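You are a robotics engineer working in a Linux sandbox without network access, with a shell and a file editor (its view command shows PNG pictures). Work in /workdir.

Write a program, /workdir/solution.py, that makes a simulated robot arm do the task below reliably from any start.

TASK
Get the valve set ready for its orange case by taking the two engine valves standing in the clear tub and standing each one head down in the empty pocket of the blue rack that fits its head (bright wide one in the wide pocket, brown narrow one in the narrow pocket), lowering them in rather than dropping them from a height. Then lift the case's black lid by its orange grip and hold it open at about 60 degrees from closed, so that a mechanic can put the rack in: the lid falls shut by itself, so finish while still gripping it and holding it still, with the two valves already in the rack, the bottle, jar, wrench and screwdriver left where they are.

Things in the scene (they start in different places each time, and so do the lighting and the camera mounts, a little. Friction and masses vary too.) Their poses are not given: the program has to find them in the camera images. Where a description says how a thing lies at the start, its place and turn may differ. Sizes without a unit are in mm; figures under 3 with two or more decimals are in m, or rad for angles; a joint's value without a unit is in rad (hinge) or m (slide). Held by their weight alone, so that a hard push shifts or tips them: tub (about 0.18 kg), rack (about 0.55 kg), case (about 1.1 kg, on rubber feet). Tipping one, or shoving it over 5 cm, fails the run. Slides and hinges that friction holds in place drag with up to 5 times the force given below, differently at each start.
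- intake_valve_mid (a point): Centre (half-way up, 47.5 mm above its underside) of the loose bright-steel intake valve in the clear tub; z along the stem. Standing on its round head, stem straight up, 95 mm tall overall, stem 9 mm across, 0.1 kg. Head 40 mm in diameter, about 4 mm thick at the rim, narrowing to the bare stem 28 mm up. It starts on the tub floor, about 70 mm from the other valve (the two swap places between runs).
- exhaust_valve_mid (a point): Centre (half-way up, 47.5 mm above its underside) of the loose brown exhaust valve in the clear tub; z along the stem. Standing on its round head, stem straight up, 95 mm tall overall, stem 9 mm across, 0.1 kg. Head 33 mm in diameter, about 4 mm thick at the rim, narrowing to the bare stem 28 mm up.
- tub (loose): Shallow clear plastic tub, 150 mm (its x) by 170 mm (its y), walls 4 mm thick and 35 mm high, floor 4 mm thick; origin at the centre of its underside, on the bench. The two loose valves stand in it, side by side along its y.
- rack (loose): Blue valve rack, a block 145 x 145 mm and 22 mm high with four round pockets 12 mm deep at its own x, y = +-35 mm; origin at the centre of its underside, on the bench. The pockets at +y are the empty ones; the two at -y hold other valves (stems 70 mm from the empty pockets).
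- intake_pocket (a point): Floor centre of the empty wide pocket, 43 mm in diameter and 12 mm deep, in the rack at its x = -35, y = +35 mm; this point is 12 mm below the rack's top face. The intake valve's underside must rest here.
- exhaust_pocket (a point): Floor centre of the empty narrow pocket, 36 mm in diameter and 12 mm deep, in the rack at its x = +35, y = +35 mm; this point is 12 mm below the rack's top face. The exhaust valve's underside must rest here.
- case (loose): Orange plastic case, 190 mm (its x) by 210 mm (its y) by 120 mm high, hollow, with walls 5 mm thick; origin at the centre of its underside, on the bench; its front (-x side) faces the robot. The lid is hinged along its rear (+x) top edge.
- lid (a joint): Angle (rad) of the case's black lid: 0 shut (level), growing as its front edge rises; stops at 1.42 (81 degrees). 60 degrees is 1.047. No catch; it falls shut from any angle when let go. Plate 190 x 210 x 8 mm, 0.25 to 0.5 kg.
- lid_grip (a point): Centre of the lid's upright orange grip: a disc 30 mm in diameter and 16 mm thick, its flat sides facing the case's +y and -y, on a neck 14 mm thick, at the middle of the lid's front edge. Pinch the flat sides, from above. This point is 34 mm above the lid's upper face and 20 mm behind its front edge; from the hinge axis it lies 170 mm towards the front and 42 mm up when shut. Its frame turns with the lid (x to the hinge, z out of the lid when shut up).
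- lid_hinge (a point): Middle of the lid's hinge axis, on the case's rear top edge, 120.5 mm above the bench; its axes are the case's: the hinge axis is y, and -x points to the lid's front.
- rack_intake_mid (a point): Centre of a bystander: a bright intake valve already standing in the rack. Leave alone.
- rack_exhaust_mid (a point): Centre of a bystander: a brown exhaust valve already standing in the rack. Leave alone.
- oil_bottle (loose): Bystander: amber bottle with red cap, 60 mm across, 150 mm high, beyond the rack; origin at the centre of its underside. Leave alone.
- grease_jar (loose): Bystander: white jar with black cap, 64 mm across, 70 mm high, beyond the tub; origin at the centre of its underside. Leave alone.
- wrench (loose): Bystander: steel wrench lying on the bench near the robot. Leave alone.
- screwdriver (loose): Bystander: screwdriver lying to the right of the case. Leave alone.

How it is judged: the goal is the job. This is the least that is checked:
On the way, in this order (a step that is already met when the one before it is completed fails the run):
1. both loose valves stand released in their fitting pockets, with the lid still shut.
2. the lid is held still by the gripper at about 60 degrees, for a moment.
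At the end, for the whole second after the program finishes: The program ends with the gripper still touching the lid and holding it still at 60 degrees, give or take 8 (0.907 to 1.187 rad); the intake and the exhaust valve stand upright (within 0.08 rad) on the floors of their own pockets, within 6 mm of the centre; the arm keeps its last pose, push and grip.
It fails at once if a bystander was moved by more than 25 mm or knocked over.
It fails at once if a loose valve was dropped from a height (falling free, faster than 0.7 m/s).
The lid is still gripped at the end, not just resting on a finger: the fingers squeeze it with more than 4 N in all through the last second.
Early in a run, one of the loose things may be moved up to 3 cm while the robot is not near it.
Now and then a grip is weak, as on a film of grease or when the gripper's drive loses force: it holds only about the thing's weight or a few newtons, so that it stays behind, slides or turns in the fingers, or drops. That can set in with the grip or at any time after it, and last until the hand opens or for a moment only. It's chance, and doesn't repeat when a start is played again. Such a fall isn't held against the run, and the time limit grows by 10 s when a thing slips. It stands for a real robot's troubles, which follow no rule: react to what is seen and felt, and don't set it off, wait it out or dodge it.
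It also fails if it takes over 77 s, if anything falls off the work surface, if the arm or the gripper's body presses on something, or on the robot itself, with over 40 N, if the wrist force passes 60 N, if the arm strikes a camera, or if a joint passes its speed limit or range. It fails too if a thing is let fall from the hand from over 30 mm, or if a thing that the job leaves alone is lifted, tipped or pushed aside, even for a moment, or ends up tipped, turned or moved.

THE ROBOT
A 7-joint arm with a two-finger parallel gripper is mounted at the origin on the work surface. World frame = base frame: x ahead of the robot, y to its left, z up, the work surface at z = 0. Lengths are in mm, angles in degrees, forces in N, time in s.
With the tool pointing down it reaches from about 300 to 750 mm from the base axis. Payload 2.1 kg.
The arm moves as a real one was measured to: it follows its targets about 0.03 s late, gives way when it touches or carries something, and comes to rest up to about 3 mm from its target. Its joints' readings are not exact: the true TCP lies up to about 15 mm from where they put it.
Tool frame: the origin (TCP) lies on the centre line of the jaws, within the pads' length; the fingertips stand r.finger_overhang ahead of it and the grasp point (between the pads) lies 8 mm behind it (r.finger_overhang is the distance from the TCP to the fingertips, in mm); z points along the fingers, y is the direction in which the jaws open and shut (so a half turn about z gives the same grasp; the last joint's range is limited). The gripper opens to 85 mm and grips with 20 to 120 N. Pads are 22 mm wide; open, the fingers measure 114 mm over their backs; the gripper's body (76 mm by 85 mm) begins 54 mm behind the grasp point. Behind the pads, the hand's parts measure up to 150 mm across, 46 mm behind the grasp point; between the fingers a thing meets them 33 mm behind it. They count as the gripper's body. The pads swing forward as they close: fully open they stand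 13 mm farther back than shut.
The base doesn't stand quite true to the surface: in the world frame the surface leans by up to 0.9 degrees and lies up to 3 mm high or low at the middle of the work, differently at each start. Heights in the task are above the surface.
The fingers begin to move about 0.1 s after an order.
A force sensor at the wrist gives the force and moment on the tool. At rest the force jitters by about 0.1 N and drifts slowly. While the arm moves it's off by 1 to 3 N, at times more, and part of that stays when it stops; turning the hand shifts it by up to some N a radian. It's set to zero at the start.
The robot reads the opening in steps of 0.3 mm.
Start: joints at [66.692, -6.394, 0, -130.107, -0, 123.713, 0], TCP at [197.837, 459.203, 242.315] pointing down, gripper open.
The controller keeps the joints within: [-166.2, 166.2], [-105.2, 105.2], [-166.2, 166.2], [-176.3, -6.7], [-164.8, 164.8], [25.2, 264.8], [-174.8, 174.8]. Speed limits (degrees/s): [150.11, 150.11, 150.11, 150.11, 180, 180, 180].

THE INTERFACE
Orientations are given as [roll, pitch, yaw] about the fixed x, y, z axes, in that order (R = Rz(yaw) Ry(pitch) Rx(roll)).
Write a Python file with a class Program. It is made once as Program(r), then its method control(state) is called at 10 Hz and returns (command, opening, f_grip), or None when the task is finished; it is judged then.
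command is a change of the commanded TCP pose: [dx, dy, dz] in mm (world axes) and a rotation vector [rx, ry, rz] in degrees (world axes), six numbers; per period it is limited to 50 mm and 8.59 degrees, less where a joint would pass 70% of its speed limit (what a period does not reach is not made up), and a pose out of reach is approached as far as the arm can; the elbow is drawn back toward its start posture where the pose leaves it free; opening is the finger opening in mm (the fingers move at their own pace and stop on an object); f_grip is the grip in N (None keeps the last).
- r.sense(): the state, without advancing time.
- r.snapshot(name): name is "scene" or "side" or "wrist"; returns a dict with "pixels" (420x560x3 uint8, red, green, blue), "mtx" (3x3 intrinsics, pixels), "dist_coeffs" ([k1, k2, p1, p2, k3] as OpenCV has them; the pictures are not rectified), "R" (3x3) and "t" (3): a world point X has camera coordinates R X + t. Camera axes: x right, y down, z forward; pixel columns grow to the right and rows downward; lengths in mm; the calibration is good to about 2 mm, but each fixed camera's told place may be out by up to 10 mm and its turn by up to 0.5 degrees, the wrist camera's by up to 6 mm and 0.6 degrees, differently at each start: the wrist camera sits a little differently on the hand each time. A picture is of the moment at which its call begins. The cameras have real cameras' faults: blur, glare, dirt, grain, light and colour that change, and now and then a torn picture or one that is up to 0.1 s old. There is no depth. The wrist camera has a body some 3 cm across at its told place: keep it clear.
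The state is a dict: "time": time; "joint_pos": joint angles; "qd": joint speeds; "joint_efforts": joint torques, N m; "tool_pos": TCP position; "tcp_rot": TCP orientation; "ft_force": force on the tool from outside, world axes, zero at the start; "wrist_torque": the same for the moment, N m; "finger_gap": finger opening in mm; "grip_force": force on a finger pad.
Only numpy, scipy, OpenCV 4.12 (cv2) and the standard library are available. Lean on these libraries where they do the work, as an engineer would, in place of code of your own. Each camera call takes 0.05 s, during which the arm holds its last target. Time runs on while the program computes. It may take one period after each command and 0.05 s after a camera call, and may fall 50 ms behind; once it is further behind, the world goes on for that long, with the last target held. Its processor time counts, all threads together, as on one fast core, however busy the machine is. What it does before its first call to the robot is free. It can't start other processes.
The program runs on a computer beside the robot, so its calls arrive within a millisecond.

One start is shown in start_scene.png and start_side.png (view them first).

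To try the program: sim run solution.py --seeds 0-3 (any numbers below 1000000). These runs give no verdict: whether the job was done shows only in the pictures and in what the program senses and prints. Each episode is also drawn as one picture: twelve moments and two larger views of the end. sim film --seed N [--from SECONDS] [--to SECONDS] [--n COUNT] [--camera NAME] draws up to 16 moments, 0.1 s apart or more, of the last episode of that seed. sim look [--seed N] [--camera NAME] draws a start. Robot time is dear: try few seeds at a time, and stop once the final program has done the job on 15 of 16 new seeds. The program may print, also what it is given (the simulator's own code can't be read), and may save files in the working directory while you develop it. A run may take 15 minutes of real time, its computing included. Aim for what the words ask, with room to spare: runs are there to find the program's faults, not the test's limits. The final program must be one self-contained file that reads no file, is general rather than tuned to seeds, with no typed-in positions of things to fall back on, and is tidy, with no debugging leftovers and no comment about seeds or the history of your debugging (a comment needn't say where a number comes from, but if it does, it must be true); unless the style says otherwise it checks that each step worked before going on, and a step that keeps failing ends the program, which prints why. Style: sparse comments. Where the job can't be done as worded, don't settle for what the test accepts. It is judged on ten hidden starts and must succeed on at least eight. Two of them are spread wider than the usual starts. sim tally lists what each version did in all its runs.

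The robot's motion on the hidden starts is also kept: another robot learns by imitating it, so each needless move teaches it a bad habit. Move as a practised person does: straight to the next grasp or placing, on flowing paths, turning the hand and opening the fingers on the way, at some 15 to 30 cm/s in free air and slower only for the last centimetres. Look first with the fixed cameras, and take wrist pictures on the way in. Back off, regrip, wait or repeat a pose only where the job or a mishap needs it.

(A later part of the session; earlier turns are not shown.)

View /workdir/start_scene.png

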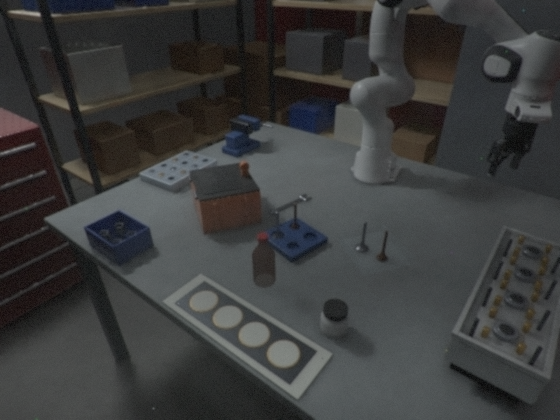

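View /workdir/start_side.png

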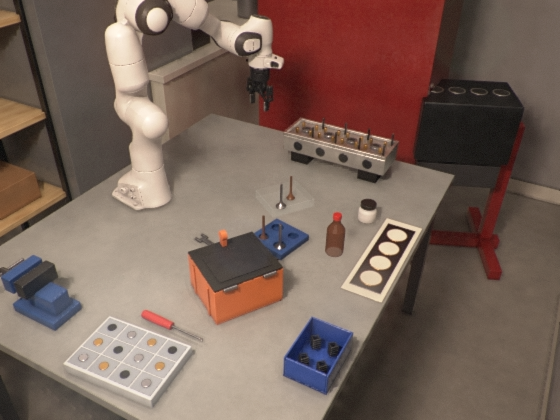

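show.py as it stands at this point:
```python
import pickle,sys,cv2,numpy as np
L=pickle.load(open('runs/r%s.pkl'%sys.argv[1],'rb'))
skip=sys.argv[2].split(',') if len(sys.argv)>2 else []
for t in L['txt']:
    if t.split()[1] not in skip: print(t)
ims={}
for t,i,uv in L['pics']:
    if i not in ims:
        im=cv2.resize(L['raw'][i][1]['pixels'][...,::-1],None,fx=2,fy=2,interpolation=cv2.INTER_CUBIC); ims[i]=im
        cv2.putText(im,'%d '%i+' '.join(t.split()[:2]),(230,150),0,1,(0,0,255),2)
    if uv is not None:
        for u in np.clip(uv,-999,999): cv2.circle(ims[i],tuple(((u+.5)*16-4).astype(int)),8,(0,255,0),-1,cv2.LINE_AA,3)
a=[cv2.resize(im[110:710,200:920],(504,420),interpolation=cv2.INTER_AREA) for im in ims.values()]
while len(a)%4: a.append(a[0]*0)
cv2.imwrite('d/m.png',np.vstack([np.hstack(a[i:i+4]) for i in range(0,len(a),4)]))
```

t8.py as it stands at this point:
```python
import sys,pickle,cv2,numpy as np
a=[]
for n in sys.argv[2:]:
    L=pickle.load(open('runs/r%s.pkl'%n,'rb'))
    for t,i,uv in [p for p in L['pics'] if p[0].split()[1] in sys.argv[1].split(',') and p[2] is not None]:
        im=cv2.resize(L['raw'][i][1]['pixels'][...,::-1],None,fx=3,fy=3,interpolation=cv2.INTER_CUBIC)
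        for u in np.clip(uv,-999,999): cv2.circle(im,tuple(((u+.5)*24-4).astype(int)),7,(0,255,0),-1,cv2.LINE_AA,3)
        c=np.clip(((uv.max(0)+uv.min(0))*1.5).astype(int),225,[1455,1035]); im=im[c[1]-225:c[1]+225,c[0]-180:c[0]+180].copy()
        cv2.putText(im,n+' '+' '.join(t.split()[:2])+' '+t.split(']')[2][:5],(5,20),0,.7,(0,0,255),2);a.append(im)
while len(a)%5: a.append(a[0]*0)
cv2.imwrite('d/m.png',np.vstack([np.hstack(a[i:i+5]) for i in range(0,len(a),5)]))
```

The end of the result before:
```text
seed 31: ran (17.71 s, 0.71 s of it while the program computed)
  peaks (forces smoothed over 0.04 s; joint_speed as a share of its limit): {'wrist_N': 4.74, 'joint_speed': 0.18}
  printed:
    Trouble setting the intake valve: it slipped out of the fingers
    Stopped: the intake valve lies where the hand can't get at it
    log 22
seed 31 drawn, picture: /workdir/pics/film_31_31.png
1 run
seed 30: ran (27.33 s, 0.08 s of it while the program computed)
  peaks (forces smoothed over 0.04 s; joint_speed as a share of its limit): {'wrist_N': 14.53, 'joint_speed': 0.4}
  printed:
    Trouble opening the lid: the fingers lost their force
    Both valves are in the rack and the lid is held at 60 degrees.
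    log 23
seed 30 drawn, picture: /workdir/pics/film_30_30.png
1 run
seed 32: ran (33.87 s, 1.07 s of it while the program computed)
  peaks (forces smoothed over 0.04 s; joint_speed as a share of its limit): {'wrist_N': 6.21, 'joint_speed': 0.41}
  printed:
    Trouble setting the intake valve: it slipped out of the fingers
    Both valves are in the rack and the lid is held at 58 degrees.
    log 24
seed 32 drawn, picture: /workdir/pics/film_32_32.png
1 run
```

```bash
cd /workdir; python3 show.py 23 seat,mount,mount2,held,rack | tail -62; python3 show.py 24 seat,swing,mount,mount2 | tail -32; cp d/m.png d/m2.png; python3 show.py 22 seat,swing,mount,mount2,held,rack
```

View /workdir/d/m.png

View /workdir/d/m2.png

```text
7.68 left [540.4  29.4  14.1][-1.  -1.5  4.2] 0.77 [ 0.6  1.2 -0.8] 36.12 True True
9.43 valve [589.5 321.2   7.5][-0.4 -1.1  0. ] 0.70
9.98 valve [591.7 322.1   0.4][ 0.  -0.5 -0. ] 0.88
11.13 closed 7.84 40.85
14.38 seated [ 0.6 -0.1  9.1] [ 0.3 -0.5  0.1]
14.68 left [469.5  23.6  15. ][-0.7  0.1  4.2] 0.61 [-0.7  0.3  1.3] 35.28 False False
16.53 case [ 561.1 -277.4    5. ][ -0.3   0.1 -13. ] 0.92 [ 488.6 -259.8  167.6] -25.41
17.08 case [ 562.9 -278.6    5.7][ -0.9  -0.9 -13.3] 0.88 [ 488.1 -258.4  167. ] -25.41
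18.23 closed 15.68 24.37
18.23 swing 0.34 0.00 0.00 0.00 [0. 0. 0.] 15.68 24.37 [ 0.3 -0.7 -0.1]
18.33 swing 1.30 0.86 -0.29 0.12 [0. 0. 0.] 15.68 24.38 [ 0.5 -0.7  0.9]
18.43 swing 2.84 0.03 -0.39 -2.72 [0. 0. 0.] 15.68 23.44 [ 1.1 -0.7  3.4]
18.53 swing 4.89 -3.00 -1.12 -4.38 [ 0.3 -0.1 -0.1] 15.68 23.11 [ 1.7 -0.8  5.4]
18.63 swing 7.40 -1.06 -0.82 -3.77 [0. 0. 0.] 15.68 23.31 [ 2.5 -0.9  6.2]
18.73 swing 10.29 -0.58 -0.60 -4.45 [0. 0. 0.] 15.68 23.57 [ 2.7 -0.9  6. ]
18.83 swing 13.51 -0.56 -1.46 -4.72 [0. 0. 0.] 15.68 23.70 [ 3.  -0.9  5.9]
18.93 swing 17.01 -0.42 -1.59 -4.24 [-0. -0.  0.] 15.68 23.85 [ 3.6 -0.9  6.3]
19.03 swing 20.71 -0.46 -1.08 -4.90 [0. 0. 0.] 15.68 23.95 [ 4.1 -1.   6.5]
19.13 swing 24.57 -0.27 -1.53 -4.94 [-0. -0.  0.] 15.68 24.00 [ 4.4 -1.1  6.3]
19.23 swing 28.51 -4.19 -2.32 -4.16 [ 0.4 -0.3 -0.4] 15.68 23.53 [ 4.9 -1.1  5.8]
19.33 swing 32.49 -1.29 -2.14 -4.13 [-0.  -0.2  0. ] 15.68 23.80 [ 5.9 -1.4  5.1]
19.43 swing 36.43 -0.45 -1.82 -4.52 [-0.  -0.1  0. ] 15.68 24.41 [ 7.  -1.7  5.6]
19.53 swing 36.02 0.05 -1.24 0.95 [0. 0. 0.] 21.84 0.00 [ 3.9 -2.3  2.2]
19.63 swing 34.87 -1.14 -0.16 3.97 [0. 0. 0.] 22.12 0.00 [-4.7 -1.4 -5. ]
19.73 swing 33.07 -1.72 -0.73 0.74 [ 0. -0. -0.] 8.68 0.00 [-3.3  1.2 -2. ]
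19.83 swing 30.74 -1.48 -1.82 -0.44 [-0.  -0.1  0. ] 0.00 0.00 [-1.3  1.6  0.7]
19.93 swing 27.98 -0.50 -1.15 0.49 [0. 0. 0.] 0.00 0.00 [-2.4  0.3 -1.4]
20.03 swing 24.91 -0.10 -1.15 1.00 [0. 0. 0.] 0.00 0.00 [-2.6  0.2 -2.7]
20.13 swing 21.61 0.07 -0.65 0.41 [0. 0. 0.] 0.00 0.00 [-1.9  0.8 -1.8]
20.23 swing 18.22 -0.21 -0.90 0.56 [0. 0. 0.] 0.00 0.00 [-1.7  0.5 -1.3]
20.33 swing 14.82 -0.61 -1.01 0.28 [0. 0. 0.] 0.00 0.00 [-1.7  0.  -1.6]
20.43 swing 11.53 -0.77 -0.70 -0.23 [0. 0. 0.] 0.00 0.00 [-1.  -0.3 -2.3]
20.53 swing 8.45 -0.82 -0.74 0.43 [0. 0. 0.] 0.00 0.00 [-0.  -0.6 -3. ]
20.63 swing 5.69 6.24 -0.50 12.65 [-1.1  0.3  0.4] -0.00 5.69 [-2.9  0.1 -8.1]
21.33 case [ 562.  -279.3    5.7][ -0.9  -0.4 -13.2] 0.95 [ 488.3 -259.3  167.6] -28.44
21.88 case [ 563.4 -279.7    5.9][ -1.2  -0.9 -13.2] 0.84 [ 488.7 -258.8  167.2] -28.44
23.03 closed 15.68 24.04
23.03 swing 0.34 0.00 0.00 0.00 [0. 0. 0.] 15.68 24.04 [ 0.4 -0.6  0. ]
23.13 swing 1.30 1.13 0.18 0.48 [0. 0. 0.] 15.68 23.94 [ 0.6 -0.6  1. ]
23.23 swing 2.84 1.87 0.20 -2.11 [-0.1  0.   0. ] 15.68 23.41 [ 1.2 -0.6  3.5]
23.33 swing 4.89 -1.65 -0.76 -4.35 [ 0. -0. -0.] 15.68 23.39 [ 1.7 -0.7  5.3]
23.43 swing 7.40 -1.71 -0.53 -3.72 [ 0. -0. -0.] 15.68 22.70 [ 2.1 -0.7  6. ]
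23.53 swing 10.29 -1.91 -1.21 -3.82 [ 0.1 -0.  -0. ] 15.68 22.57 [ 2.3 -0.7  5.6]
23.63 swing 13.51 -0.86 -0.92 -3.86 [0. 0. 0.] 15.68 22.97 [ 2.8 -0.7  5.7]
23.73 swing 17.01 -0.96 -0.47 -4.52 [0. 0. 0.] 15.68 23.15 [ 3.4 -0.7  6.2]
23.83 swing 20.71 0.29 -1.03 -3.67 [0. 0. 0.] 15.68 23.22 [ 3.9 -0.8  6.3]
23.93 swing 24.57 0.05 -1.06 -4.35 [0. 0. 0.] 15.68 23.38 [ 4.4 -0.8  6.2]
24.03 swing 28.51 -2.76 -2.62 -4.06 [ 0.2 -0.3 -0.2] 15.68 23.26 [ 4.9 -0.8  6. ]
24.13 swing 32.49 -2.39 -2.20 -3.46 [ 0.1 -0.2 -0.2] 15.68 22.94 [ 5.5 -1.1  5.2]
24.23 swing 36.43 -0.73 -2.45 -4.03 [-0.1 -0.2  0. ] 15.68 23.70 [ 6.7 -1.4  5.4]
24.33 swing 40.29 0.30 -2.02 -4.28 [-0.  -0.1  0. ] 15.68 23.71 [ 7.3 -1.7  5.1]
24.43 swing 43.99 -0.16 -1.62 -3.35 [-0. -0.  0.] 15.68 23.50 [ 7.5 -1.7  4.5]
24.53 swing 47.49 0.25 -1.94 -3.55 [-0.  -0.1  0. ] 15.68 23.39 [ 7.8 -1.6  3.9]
24.63 swing 50.71 1.83 -1.99 -2.99 [-0.1 -0.1  0.1] 15.68 23.37 [ 7.8 -1.5  3.3]
24.73 swing 53.60 1.80 -1.67 -3.28 [-0.  -0.   0.1] 15.68 23.57 [ 7.7 -1.5  2.7]
24.83 swing 56.11 3.08 -1.93 -2.82 [-0.2 -0.1  0.4] 15.68 23.62 [ 7.4 -1.3  2.2]
24.93 swing 58.16 2.00 -1.35 -2.86 [-0.   0.   0.1] 15.68 23.38 [ 6.7 -1.1  1.9]
25.03 swing 59.70 2.13 -1.04 -3.10 [-0.   0.   0.2] 15.68 23.46 [ 6.3 -1.   1.6]
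25.13 swing 60.66 2.46 -1.40 -2.59 [-0.1  0.   0.2] 15.68 23.49 [ 5.3 -0.7  1.3]
25.23 swing 61.00 1.79 -0.94 -2.18 [-0.   0.   0.1] 15.68 23.47 [ 4.  -0.4  1. ]
25.63 end 60.25 0.85 [-2. -0. -0.] [-1.6 -1.7  0.8] [-2.4 -0.9 -0.1]
25.98 end 60.25 0.83 [-2. -0. -0.] [-1.6 -1.8  0.8] [-2.5 -0.8  0.4]
3.05 other [566.  342.9  12.4][-0.1 -1.5  0. ] 0.92
4.20 closed 7.84 38.88
4.20 held [ 0.8  0.  73.2] 1.00
6.05 held [ 0.8 -0.  72.9] 0.94
6.05 rack [494.  -28.2   7.6][-0.3 -1.1 -2.7] 0.93 [530.5   5.2  18.1]
6.70 held [ 0.2 -0.1 71.7] 1.00
6.70 rack [493.7 -28.1   7.3][-0.3 -1.3 -2.7] 0.93 [530.1   5.3  17.9]
7.95 seated [-0.9 -0.8  1.2] [-0.7  0.1  5.4]
8.25 left [530.1   5.8  17.8][-0.5 -1.2 -2.7] 0.74 [-0.   0.5 -0.1] 36.12 True True
10.20 valve [564.8 341.9  20.1][-0.2  0.1 -0. ] 0.78
10.75 valve [566.  343.4  14.3][-0.1 -1.8  0. ] 0.93
11.90 closed 7.56 39.87
11.90 held [ 1.6  0.  75.6] 0.91
14.55 valve [537.9   2.1  13.8][0.1 0.  0. ] 1.00
15.40 valve None 0.00
15.85 valve [434.6  93.    0.6][ 0.7 -0.6 -0. ] 0.41
16.35 valve [434.3  92.5   1.4][ 0.4 -0.5 -0. ] 0.36
17.70 lying [466.  109.6  11.6][ -8.7  80.9 163.9] 0.66
17.70 leaning [434.4 -92.1  13.3][-15.8  12.8   0. ] 0.78
20.02 leaning [436.3 -93.5  20.3][-18.5  13.3  -0.6] 0.43
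21.17 closed 7.84 38.85
21.17 held [ 9.3 -5.4 72.5] 0.25
23.62 held [-28.4  27.5  76.2] 0.08
24.57 held [-7.7 -1.3 73.6] 0.20
24.57 rack [493.9 -28.4   7.4][-0.2 -0.4 -3. ] 0.91 [460.7   8.5  17. ]
25.72 seated [-0.6 -0.1 -0.6] [-2.   0.1  6.6]
26.02 left [459.4   8.   17.6][-1.2 -0.3 -3. ] 0.36 [-1.3 -0.5  0.6] 36.12 True False
27.87 case [ 617.6 -293.4    8.4][-0.3 -1.2 -4.1] 0.85 [ 539.5 -286.9  169.2] -33.28
28.42 case [ 615.  -293.8    7.7][-0.7 -1.  -4.6] 0.80 [ 537.7 -285.5  168.9] -33.28
29.57 closed 15.68 24.58
32.17 end 58.12 0.79 [ 9.  0. -0.] [-1.1 -0.4  0.6] [-0.9 -0.   1.7]
32.52 end 58.12 0.78 [ 9.  0. -0.] [-1.1 -0.4  0.6] [-0.7 -0.2  1.7]
0.00 survey [573. -36.   0.][ 0.  0. -5.] 0.61 [ 592. -356.    0.][ 0.  0. 20.] 0.75 [568. 192.   4.] 0.88
2.52 valve [588.4 205.1   6.2][ 0.8 -1.3 -0. ] 1.00
3.07 valve [586.3 204.7  11. ][ 0.8 -1.8 -0. ] 0.99
3.07 other [587.3 137.8   3.7][ 1.  -2.6 -0. ] 0.80
4.22 closed 7.84 38.88
7.97 seated [-0.  -0.2  0.1] [-3.8  0.2 18.9]
8.27 left [634.    6.2  18.9][ 0.5 -1.3 -7. ] 0.72 [0.3 0.1 0.2] 36.12 True True
9.22 valve [582.8 137.   20.1][ 0. -0.  0.] 0.48
9.67 valve [585.3 138.7  10.2][ 0.8 -1.9 -0. ] 0.81
10.22 valve [584.  138.7  13.2][ 0.7 -2.1 -0. ] 0.88
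11.37 closed 7.56 40.15
13.47 valve [575.3   6.9  -1.6][-0.8  0.1 -0. ] 0.43
13.92 valve [664.4  24.1  22.7][-0.   0.1  0. ] 0.49
14.37 valve [676.6  24.5   0.3][-0. -0.  0.] 0.47
15.72 lying [540.  -86.1  40.8][ 175.2   74.8 -102.4] 0.74
15.72 leaning [566.7  18.4  26.3][ 19.4 -14.6   0.1] 0.69
```

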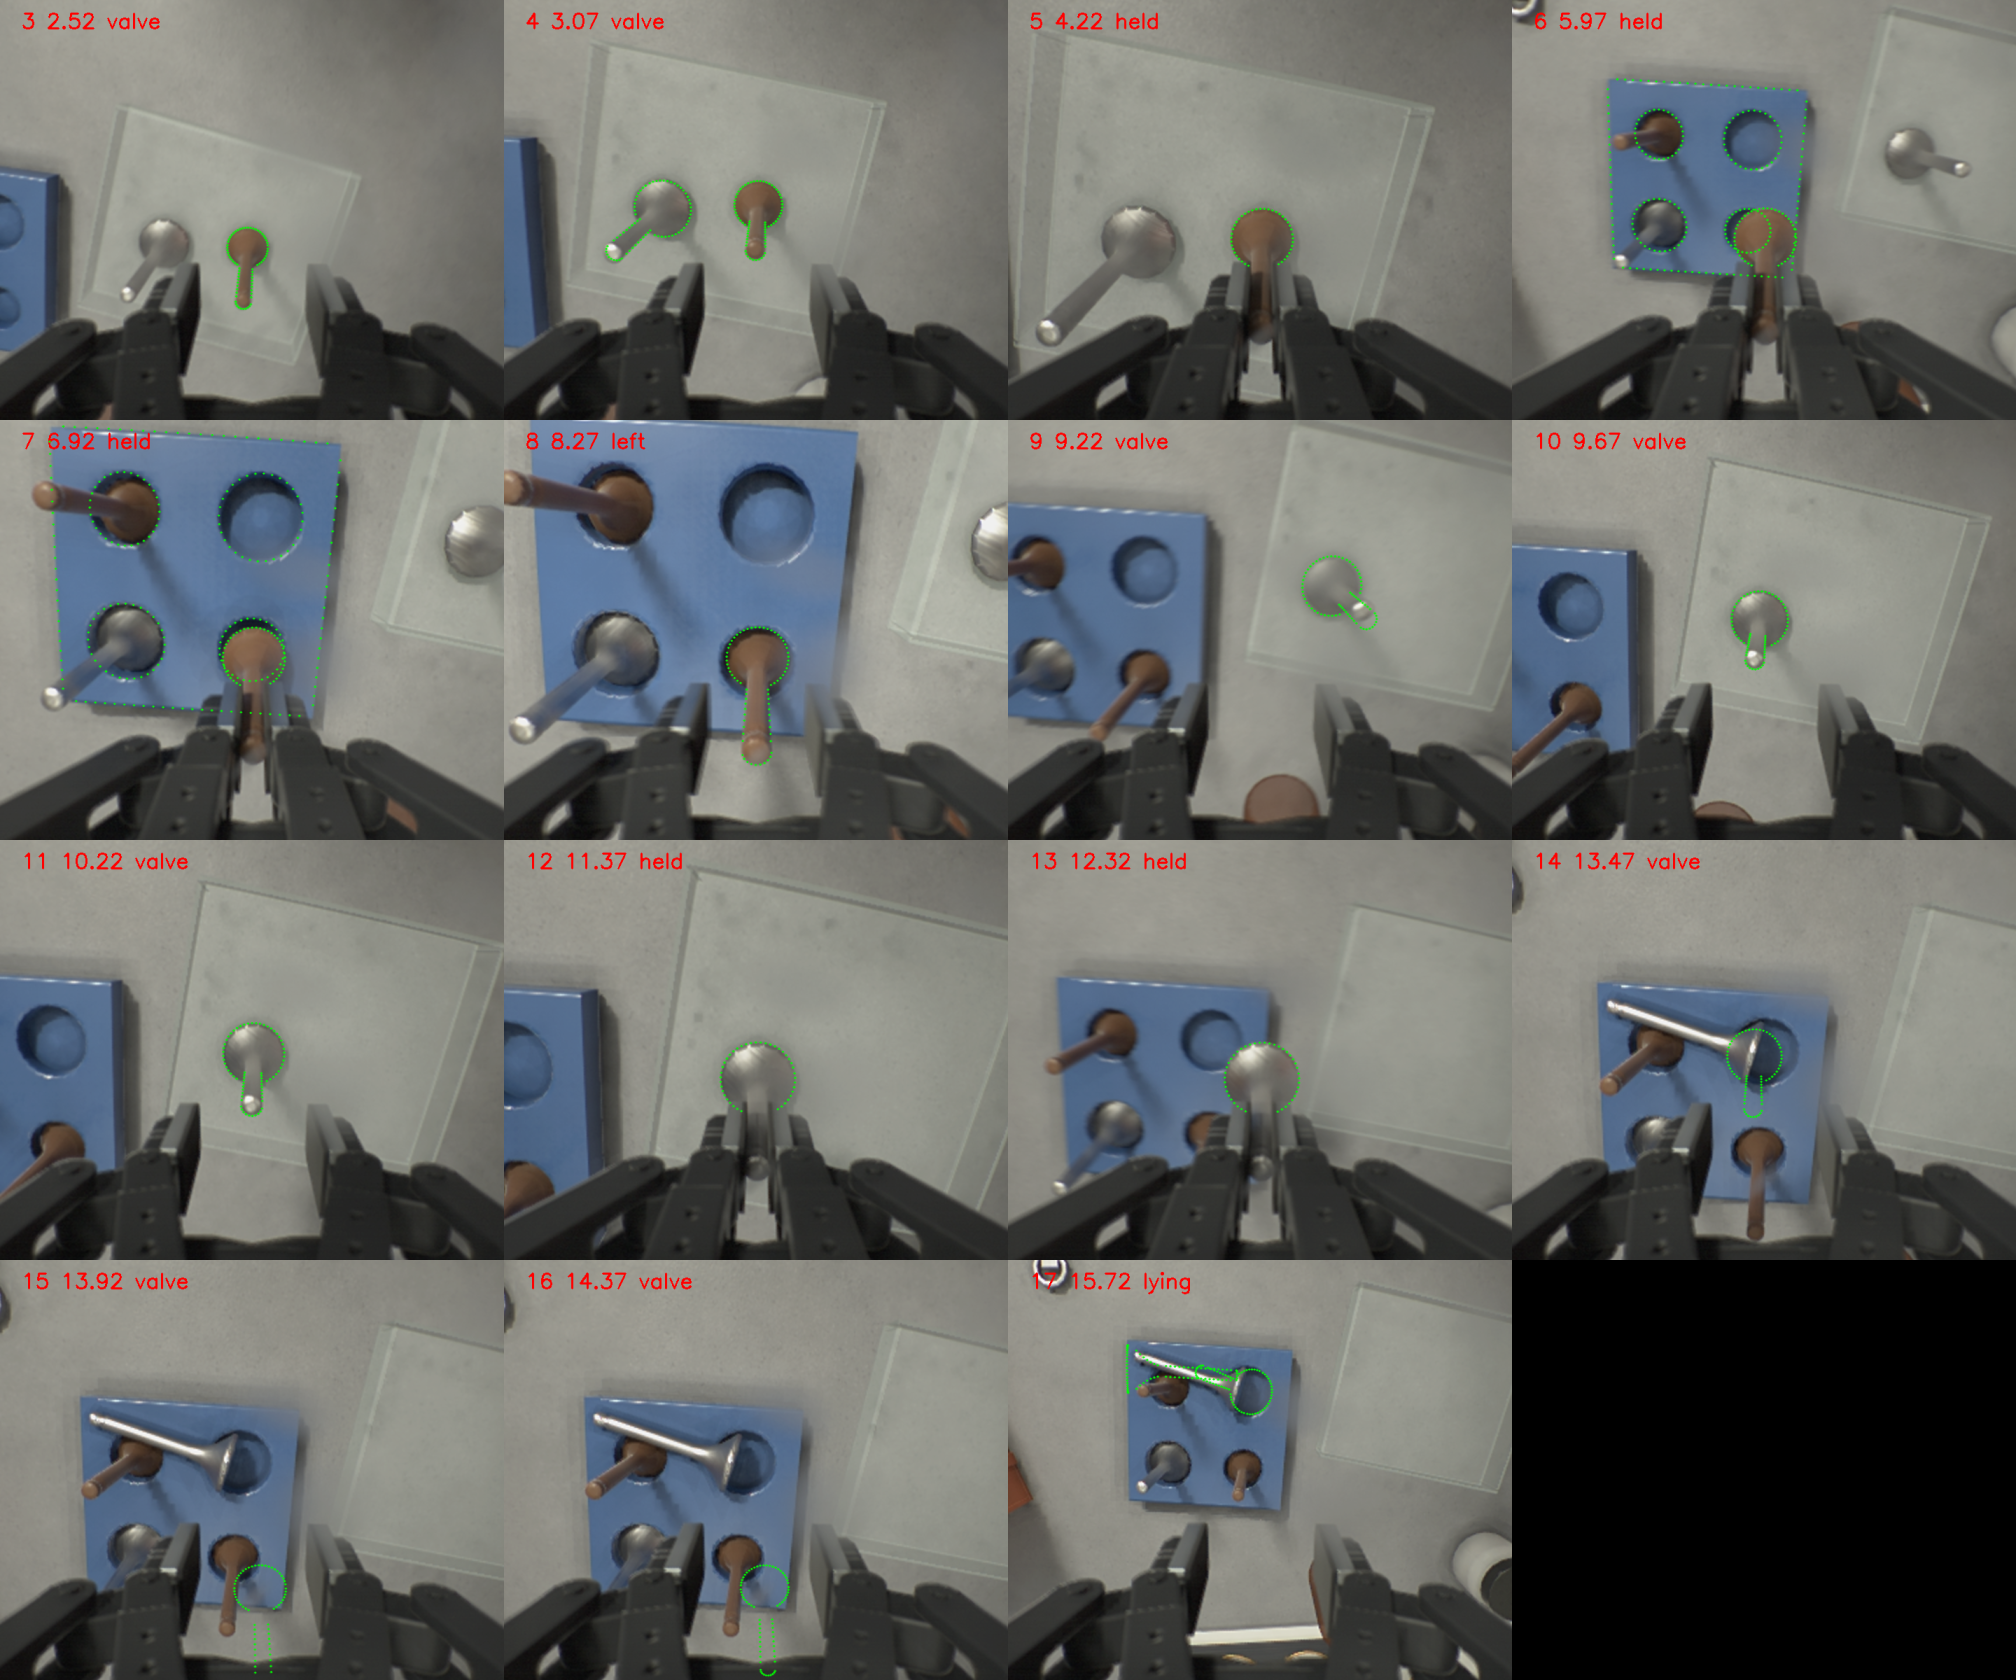

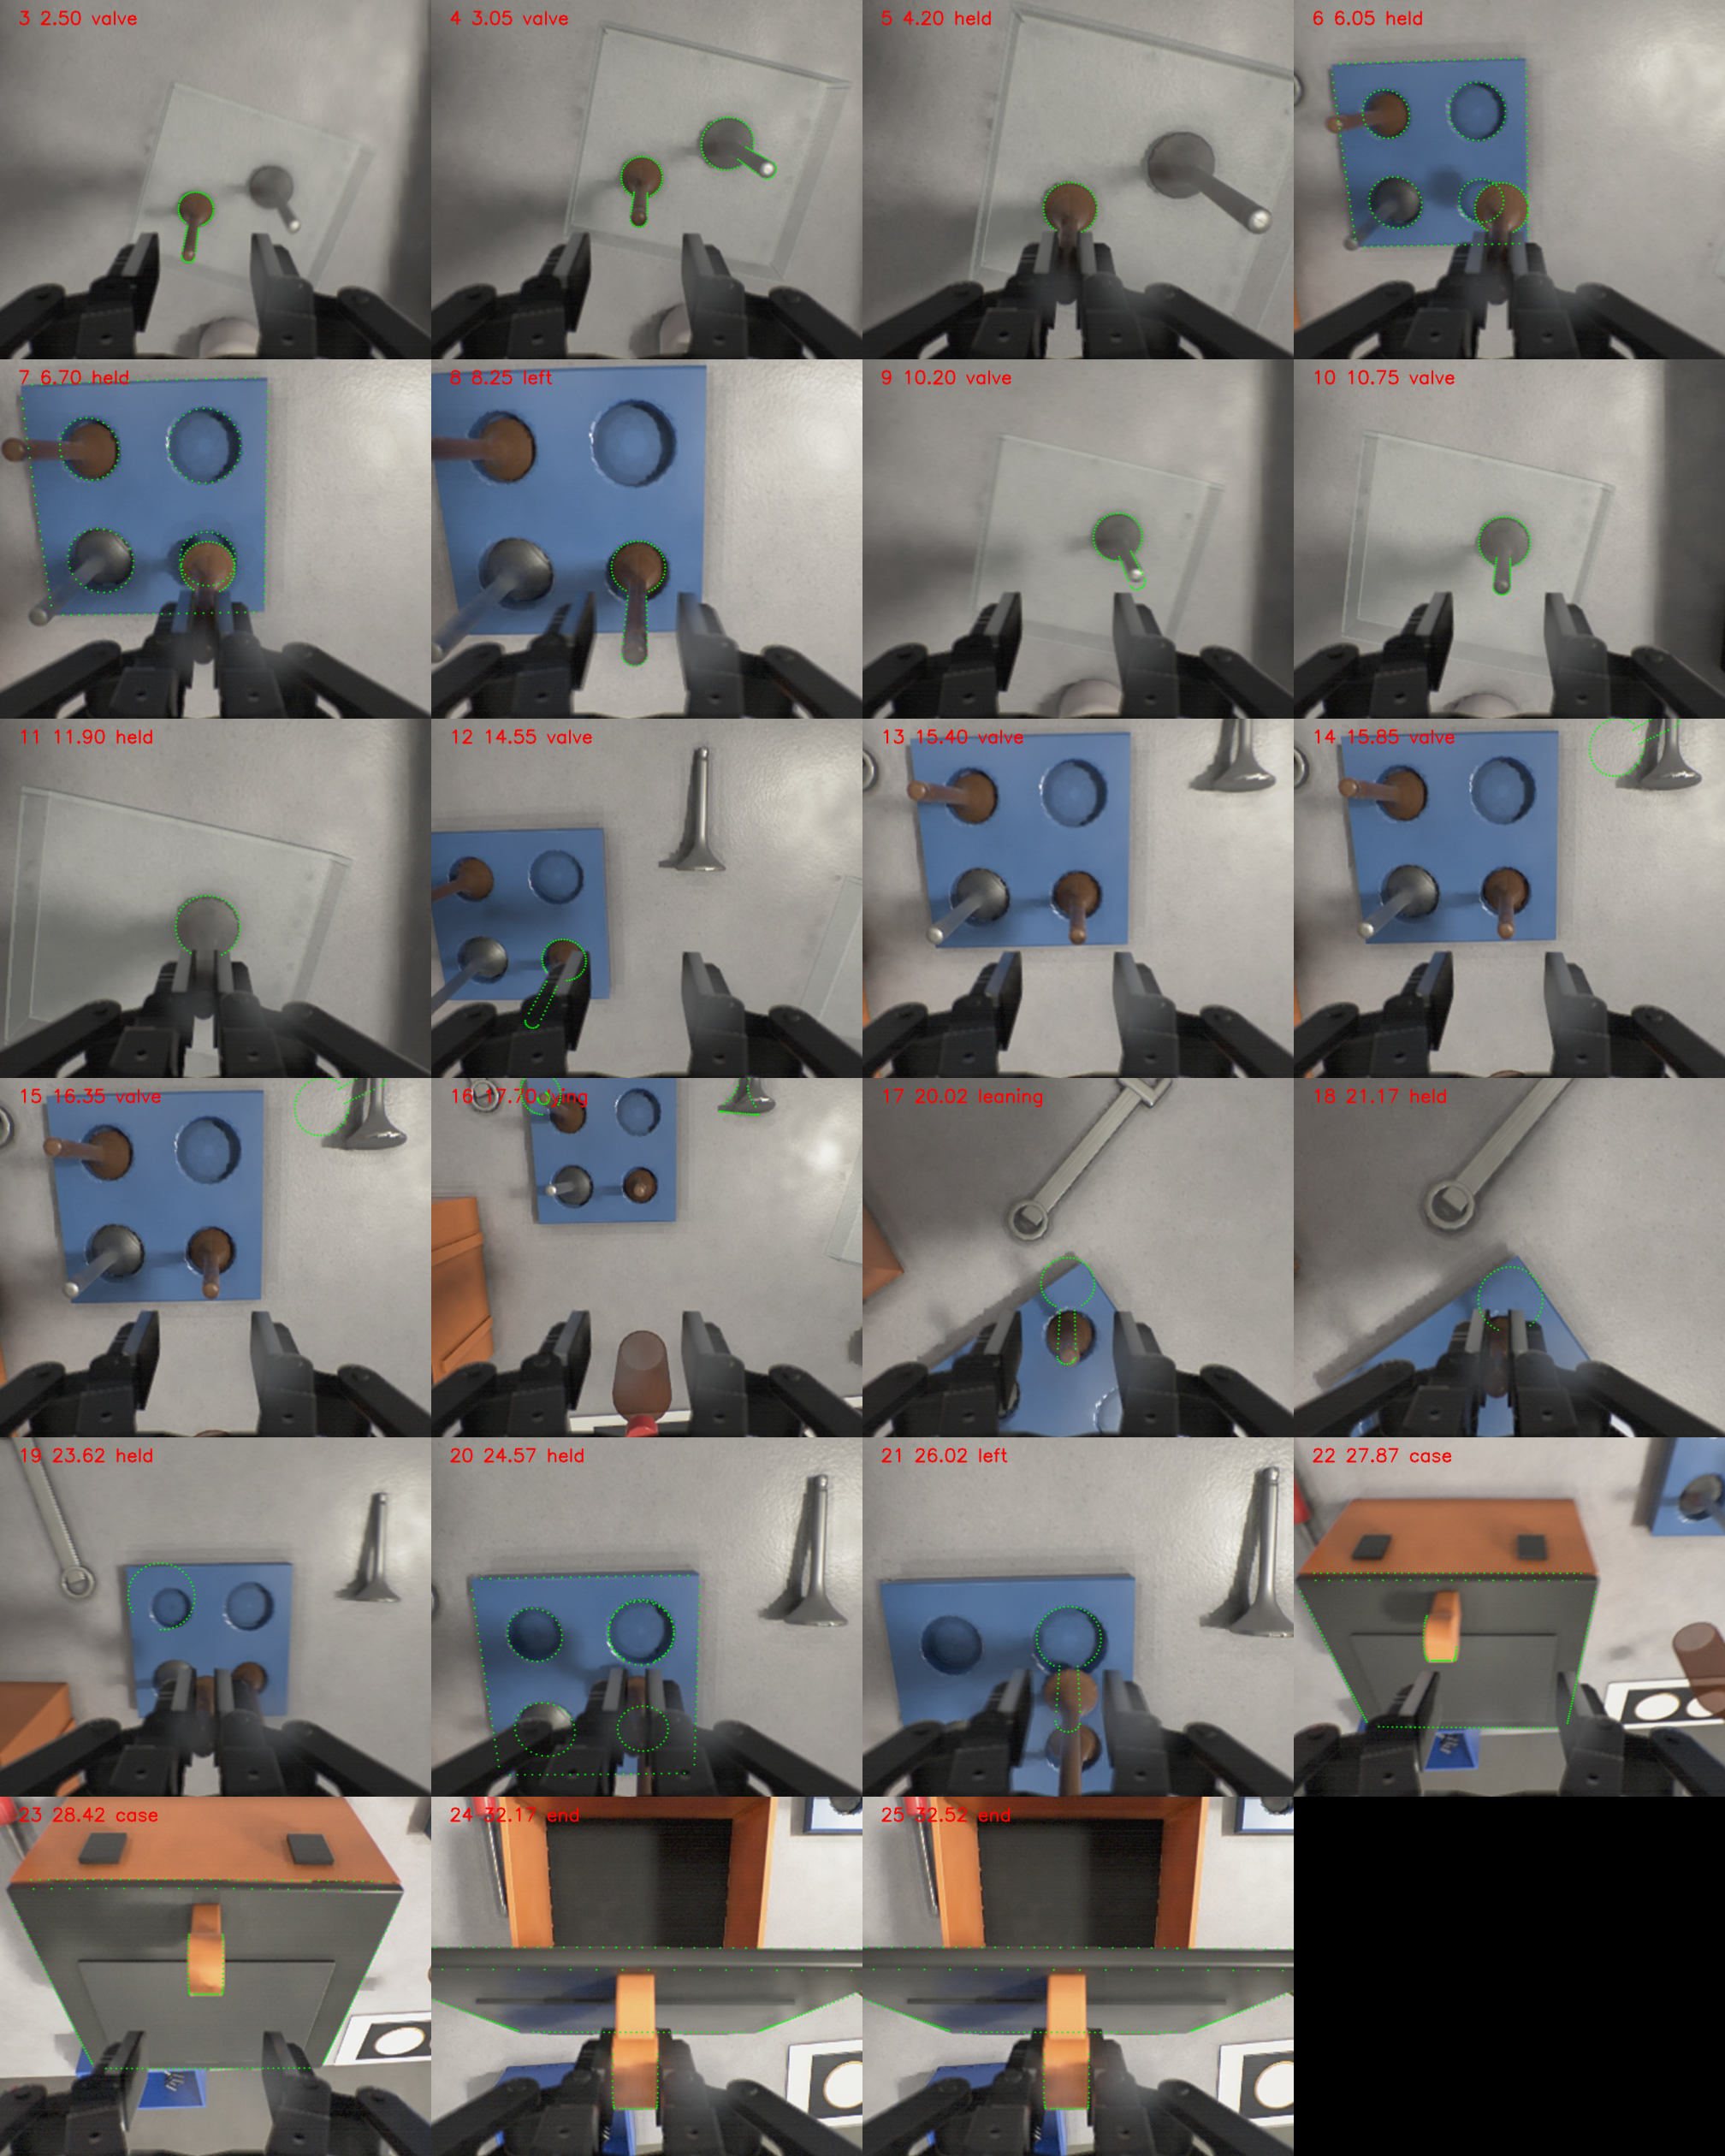

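```bash
cd /workdir; python3 show.py 24 | grep swing; python3 show.py 23 swing,mount,mount2 | head -48; python3 t8.py valve,other,held,left 23
```

View /workdir/d/m.png

```text
29.57 swing 0.34 0.00 0.00 0.00 [0. 0. 0.] 15.68 24.58 [ 0.3 -0.4  0.2]
29.67 swing 1.30 -1.16 -0.54 -1.52 [0. 0. 0.] 15.68 23.76 [ 0.5 -0.4  1.2]
29.77 swing 2.84 -1.86 -0.84 -3.70 [ 0.1 -0.  -0. ] 15.68 23.68 [ 1.1 -0.4  3.5]
29.87 swing 4.89 -4.58 -1.46 -6.11 [ 0.7 -0.1 -0.2] 15.68 23.19 [ 1.7 -0.3  5.3]
29.97 swing 7.40 -2.85 -1.42 -5.38 [ 0.3 -0.  -0.1] 15.68 22.31 [ 2.7 -0.4  6.1]
30.07 swing 10.29 -2.45 -0.98 -5.38 [ 0.2 -0.  -0.1] 15.68 22.18 [ 3.2 -0.3  6.1]
30.17 swing 13.51 -3.04 -1.27 -4.45 [ 0.3 -0.  -0.2] 15.68 22.18 [ 3.4 -0.3  5.9]
30.27 swing 17.01 -2.38 -1.92 -4.39 [ 0.2 -0.1 -0.1] 15.68 22.07 [ 3.6 -0.4  5.9]
30.37 swing 20.71 -2.76 -1.63 -4.52 [ 0.3 -0.1 -0.2] 15.68 21.97 [ 3.7 -0.5  6.1]
30.47 swing 24.57 -3.62 -1.95 -4.07 [ 0.4 -0.1 -0.3] 15.68 22.03 [ 3.9 -0.6  6. ]
30.57 swing 28.51 -4.55 -3.47 -4.22 [ 0.5 -0.5 -0.5] 15.68 22.10 [ 4.3 -0.8  5.6]
30.67 swing 32.49 -2.74 -1.83 -3.36 [ 0.2 -0.1 -0.2] 15.68 22.31 [ 5.1 -1.3  4.6]
30.77 swing 36.43 -2.17 -2.03 -3.37 [ 0.1 -0.1 -0.1] 15.68 23.17 [ 6.  -1.5  4.5]
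30.87 swing 40.29 -3.27 -1.41 -3.23 [ 0.3 -0.  -0.4] 15.68 23.52 [ 6.4 -1.8  4.7]
30.97 swing 43.99 -3.36 -2.35 -2.46 [ 0.2 -0.2 -0.4] 15.68 23.74 [ 6.9 -1.9  4.4]
31.07 swing 47.49 -2.65 -1.65 -2.55 [ 0.1 -0.1 -0.2] 15.68 23.84 [ 7.2 -2.1  3.9]
31.17 swing 50.71 -1.98 -1.07 -2.21 [ 0.1 -0.  -0.1] 15.68 23.71 [ 7.1 -1.9  3.4]
31.27 swing 53.60 -1.01 -1.71 -1.26 [-0.  -0.1  0. ] 15.68 23.45 [ 7.  -1.8  2.8]
31.37 swing 56.11 0.54 -1.99 -1.47 [-0.  -0.1  0. ] 15.68 23.03 [ 6.8 -1.8  2.1]
31.47 swing 58.16 1.15 -1.78 -1.50 [-0.  -0.1  0. ] 15.68 22.63 [ 6.2 -1.7  1.2]
31.57 swing 59.70 1.14 -1.24 -1.09 [0. 0. 0.] 15.68 22.86 [ 5.7 -1.7  0.6]
31.67 swing 60.66 1.86 -0.94 -0.06 [-0.   0.   0.1] 15.68 23.00 [ 4.9 -1.6  0.1]
31.77 swing 61.00 1.93 -0.74 -0.70 [-0.   0.   0.1] 15.68 23.12 [ 4.  -1.5 -0.3]
0.00 survey [499. -11.   0.][0. 0. 5.] 0.63 [ 536. -284.    0.][  0.   0. -13.] 0.86 [544. 260.   4.] 0.97
2.23 valve [551.9 259.2   3.1][-0.3 -0.8  0. ] 0.97
2.78 valve [551.4 259.1   4.5][-0.6 -1.1  0. ] 0.97
2.78 other [593.7 325.   -5.5][-0.1 -0.2  0. ] 0.74
3.93 closed 7.84 38.90
3.93 held [ 1.2  0.6 73.5] 1.00
5.48 held [ 1.2  0.6 73.5] 1.00
5.48 rack [507.6  -9.4   5.4][-0.4 -0.3  4.1] 0.91 [539.9  28.1  15.4]
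6.13 held [ 0.8  0.8 72.6] 1.00
6.13 rack [507.6  -9.3   4.8][-0.5 -0.7  4.2] 0.94 [539.9  28.2  14.9]
6.38 seat [  0.7  -0.1 -21.4] [0. 0. 0.] [ 0.8 -0.  -1.2]
6.48 seat [  0.5  -0.6 -18.8] [-0.2  0.6  0. ] [ 0.8 -0.5 -1. ]
6.58 seat [  0.2   0.2 -16.1] [0.2 0.1 0. ] [ 0.7  0.1 -0.7]
6.68 seat [  0.    0.3 -13.8] [ 0.1 -0.4 -0.3] [ 0.6  0.3 -0.8]
6.78 seat [ -0.   -0.3 -11.6] [ 0.2 -0.2  0.4] [ 0.5 -0.2 -1. ]
6.88 seat [ 0.  -0.5 -9.1] [ 0.  -0.2 -0.1] [ 0.6 -0.4 -0.9]
6.98 seat [ 0.  -0.4 -6.6] [-0.1  0.   0.1] [ 0.6 -0.2 -0.9]
7.08 seat [-0.  -0.5 -4.2] [ 0.1 -0.  -0.1] [ 0.6 -0.3 -0.9]
7.18 seat [-0.  -0.7 -1.9] [-0.3  0.2 -0.2] [ 0.6 -0.5 -0.9]
7.28 seat [ 0.  -0.8  0.5] [ 0.1 -0.2  0.1] [ 0.6 -0.5 -0.9]
7.38 seat [-0.7 -1.   1.7] [-0.6  0.1  4.8] [ 0.  -0.7 -2.1]
7.38 seated [-0.7 -1.   1.7] [-0.6  0.1  4.8]
7.68 left [540.4  29.4  14.1][-1.  -1.5  4.2] 0.77 [ 0.6  1.2 -0.8] 36.12 True True
9.43 valve [589.5 321.2   7.5][-0.4 -1.1  0. ] 0.70
9.98 valve [591.7 322.1   0.4][ 0.  -0.5 -0. ] 0.88
11.13 closed 7.84 40.85
11.13 held [-0.2 -0.  74.5] 0.74
13.08 held [ 6.   2.3 95. ] 0.70
13.73 held [  5.2   3.2 114.9] 0.75
13.73 rack [507.7  -9.1   4.4][-0.5 -0.7  4.2] 0.84 [470.2  23.3  13.7]
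13.98 seat [ 0.7  0.  -0.7] [0. 0. 0.] [ 0.9  0.1 -1.3]
14.08 seat [ 0.6 -0.6  1.7] [ 0.1 -0.3 -0.3] [ 0.7 -0.5 -1.2]
14.18 seat [0.5 0.1 4.5] [ 0.3 -0.6  0.1] [ 0.6  0.1 -0.8]
14.28 seat [0.5 0.3 6.9] [ 0.3 -0.8 -0.1] [ 0.6  0.2 -0.9]
14.38 seat [ 0.6 -0.1  9.1] [ 0.3 -0.5  0.1] [ 0.6 -0.1 -1.1]
14.38 seated [ 0.6 -0.1  9.1] [ 0.3 -0.5  0.1]
14.68 left [469.5  23.6  15. ][-0.7  0.1  4.2] 0.61 [-0.7  0.3  1.3] 35.28 False False
16.53 case [ 561.1 -277.4    5. ][ -0.3   0.1 -13. ] 0.92 [ 488.6 -259.8  167.6] -25.41
17.08 case [ 562.9 -278.6    5.7][ -0.9  -0.9 -13.3] 0.88 [ 488.1 -258.4  167. ] -25.41
18.23 closed 15.68 24.37
21.33 case [ 562.  -279.3    5.7][ -0.9  -0.4 -13.2] 0.95 [ 488.3 -259.3  167.6] -28.44
21.88 case [ 563.4 -279.7    5.9][ -1.2  -0.9 -13.2] 0.84 [ 488.7 -258.8  167.2] -28.44
23.03 closed 15.68 24.04
25.63 end 60.25 0.85 [-2. -0. -0.] [-1.6 -1.7  0.8] [-2.4 -0.9 -0.1]
25.98 end 60.25 0.83 [-2. -0. -0.] [-1.6 -1.8  0.8] [-2.5 -0.8  0.4]
Traceback (most recent call last):
  File "/workdir/t8.py", line 9, in <module>
    cv2.putText(im,n+' '+' '.join(t.split()[:2])+' '+t.split(']')[2][:5],(5,20),0,.7,(0,0,255),2);a.append(im)
                                                     ~~~~~~~~~~~~^^^
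IndexError: list index out of range
```

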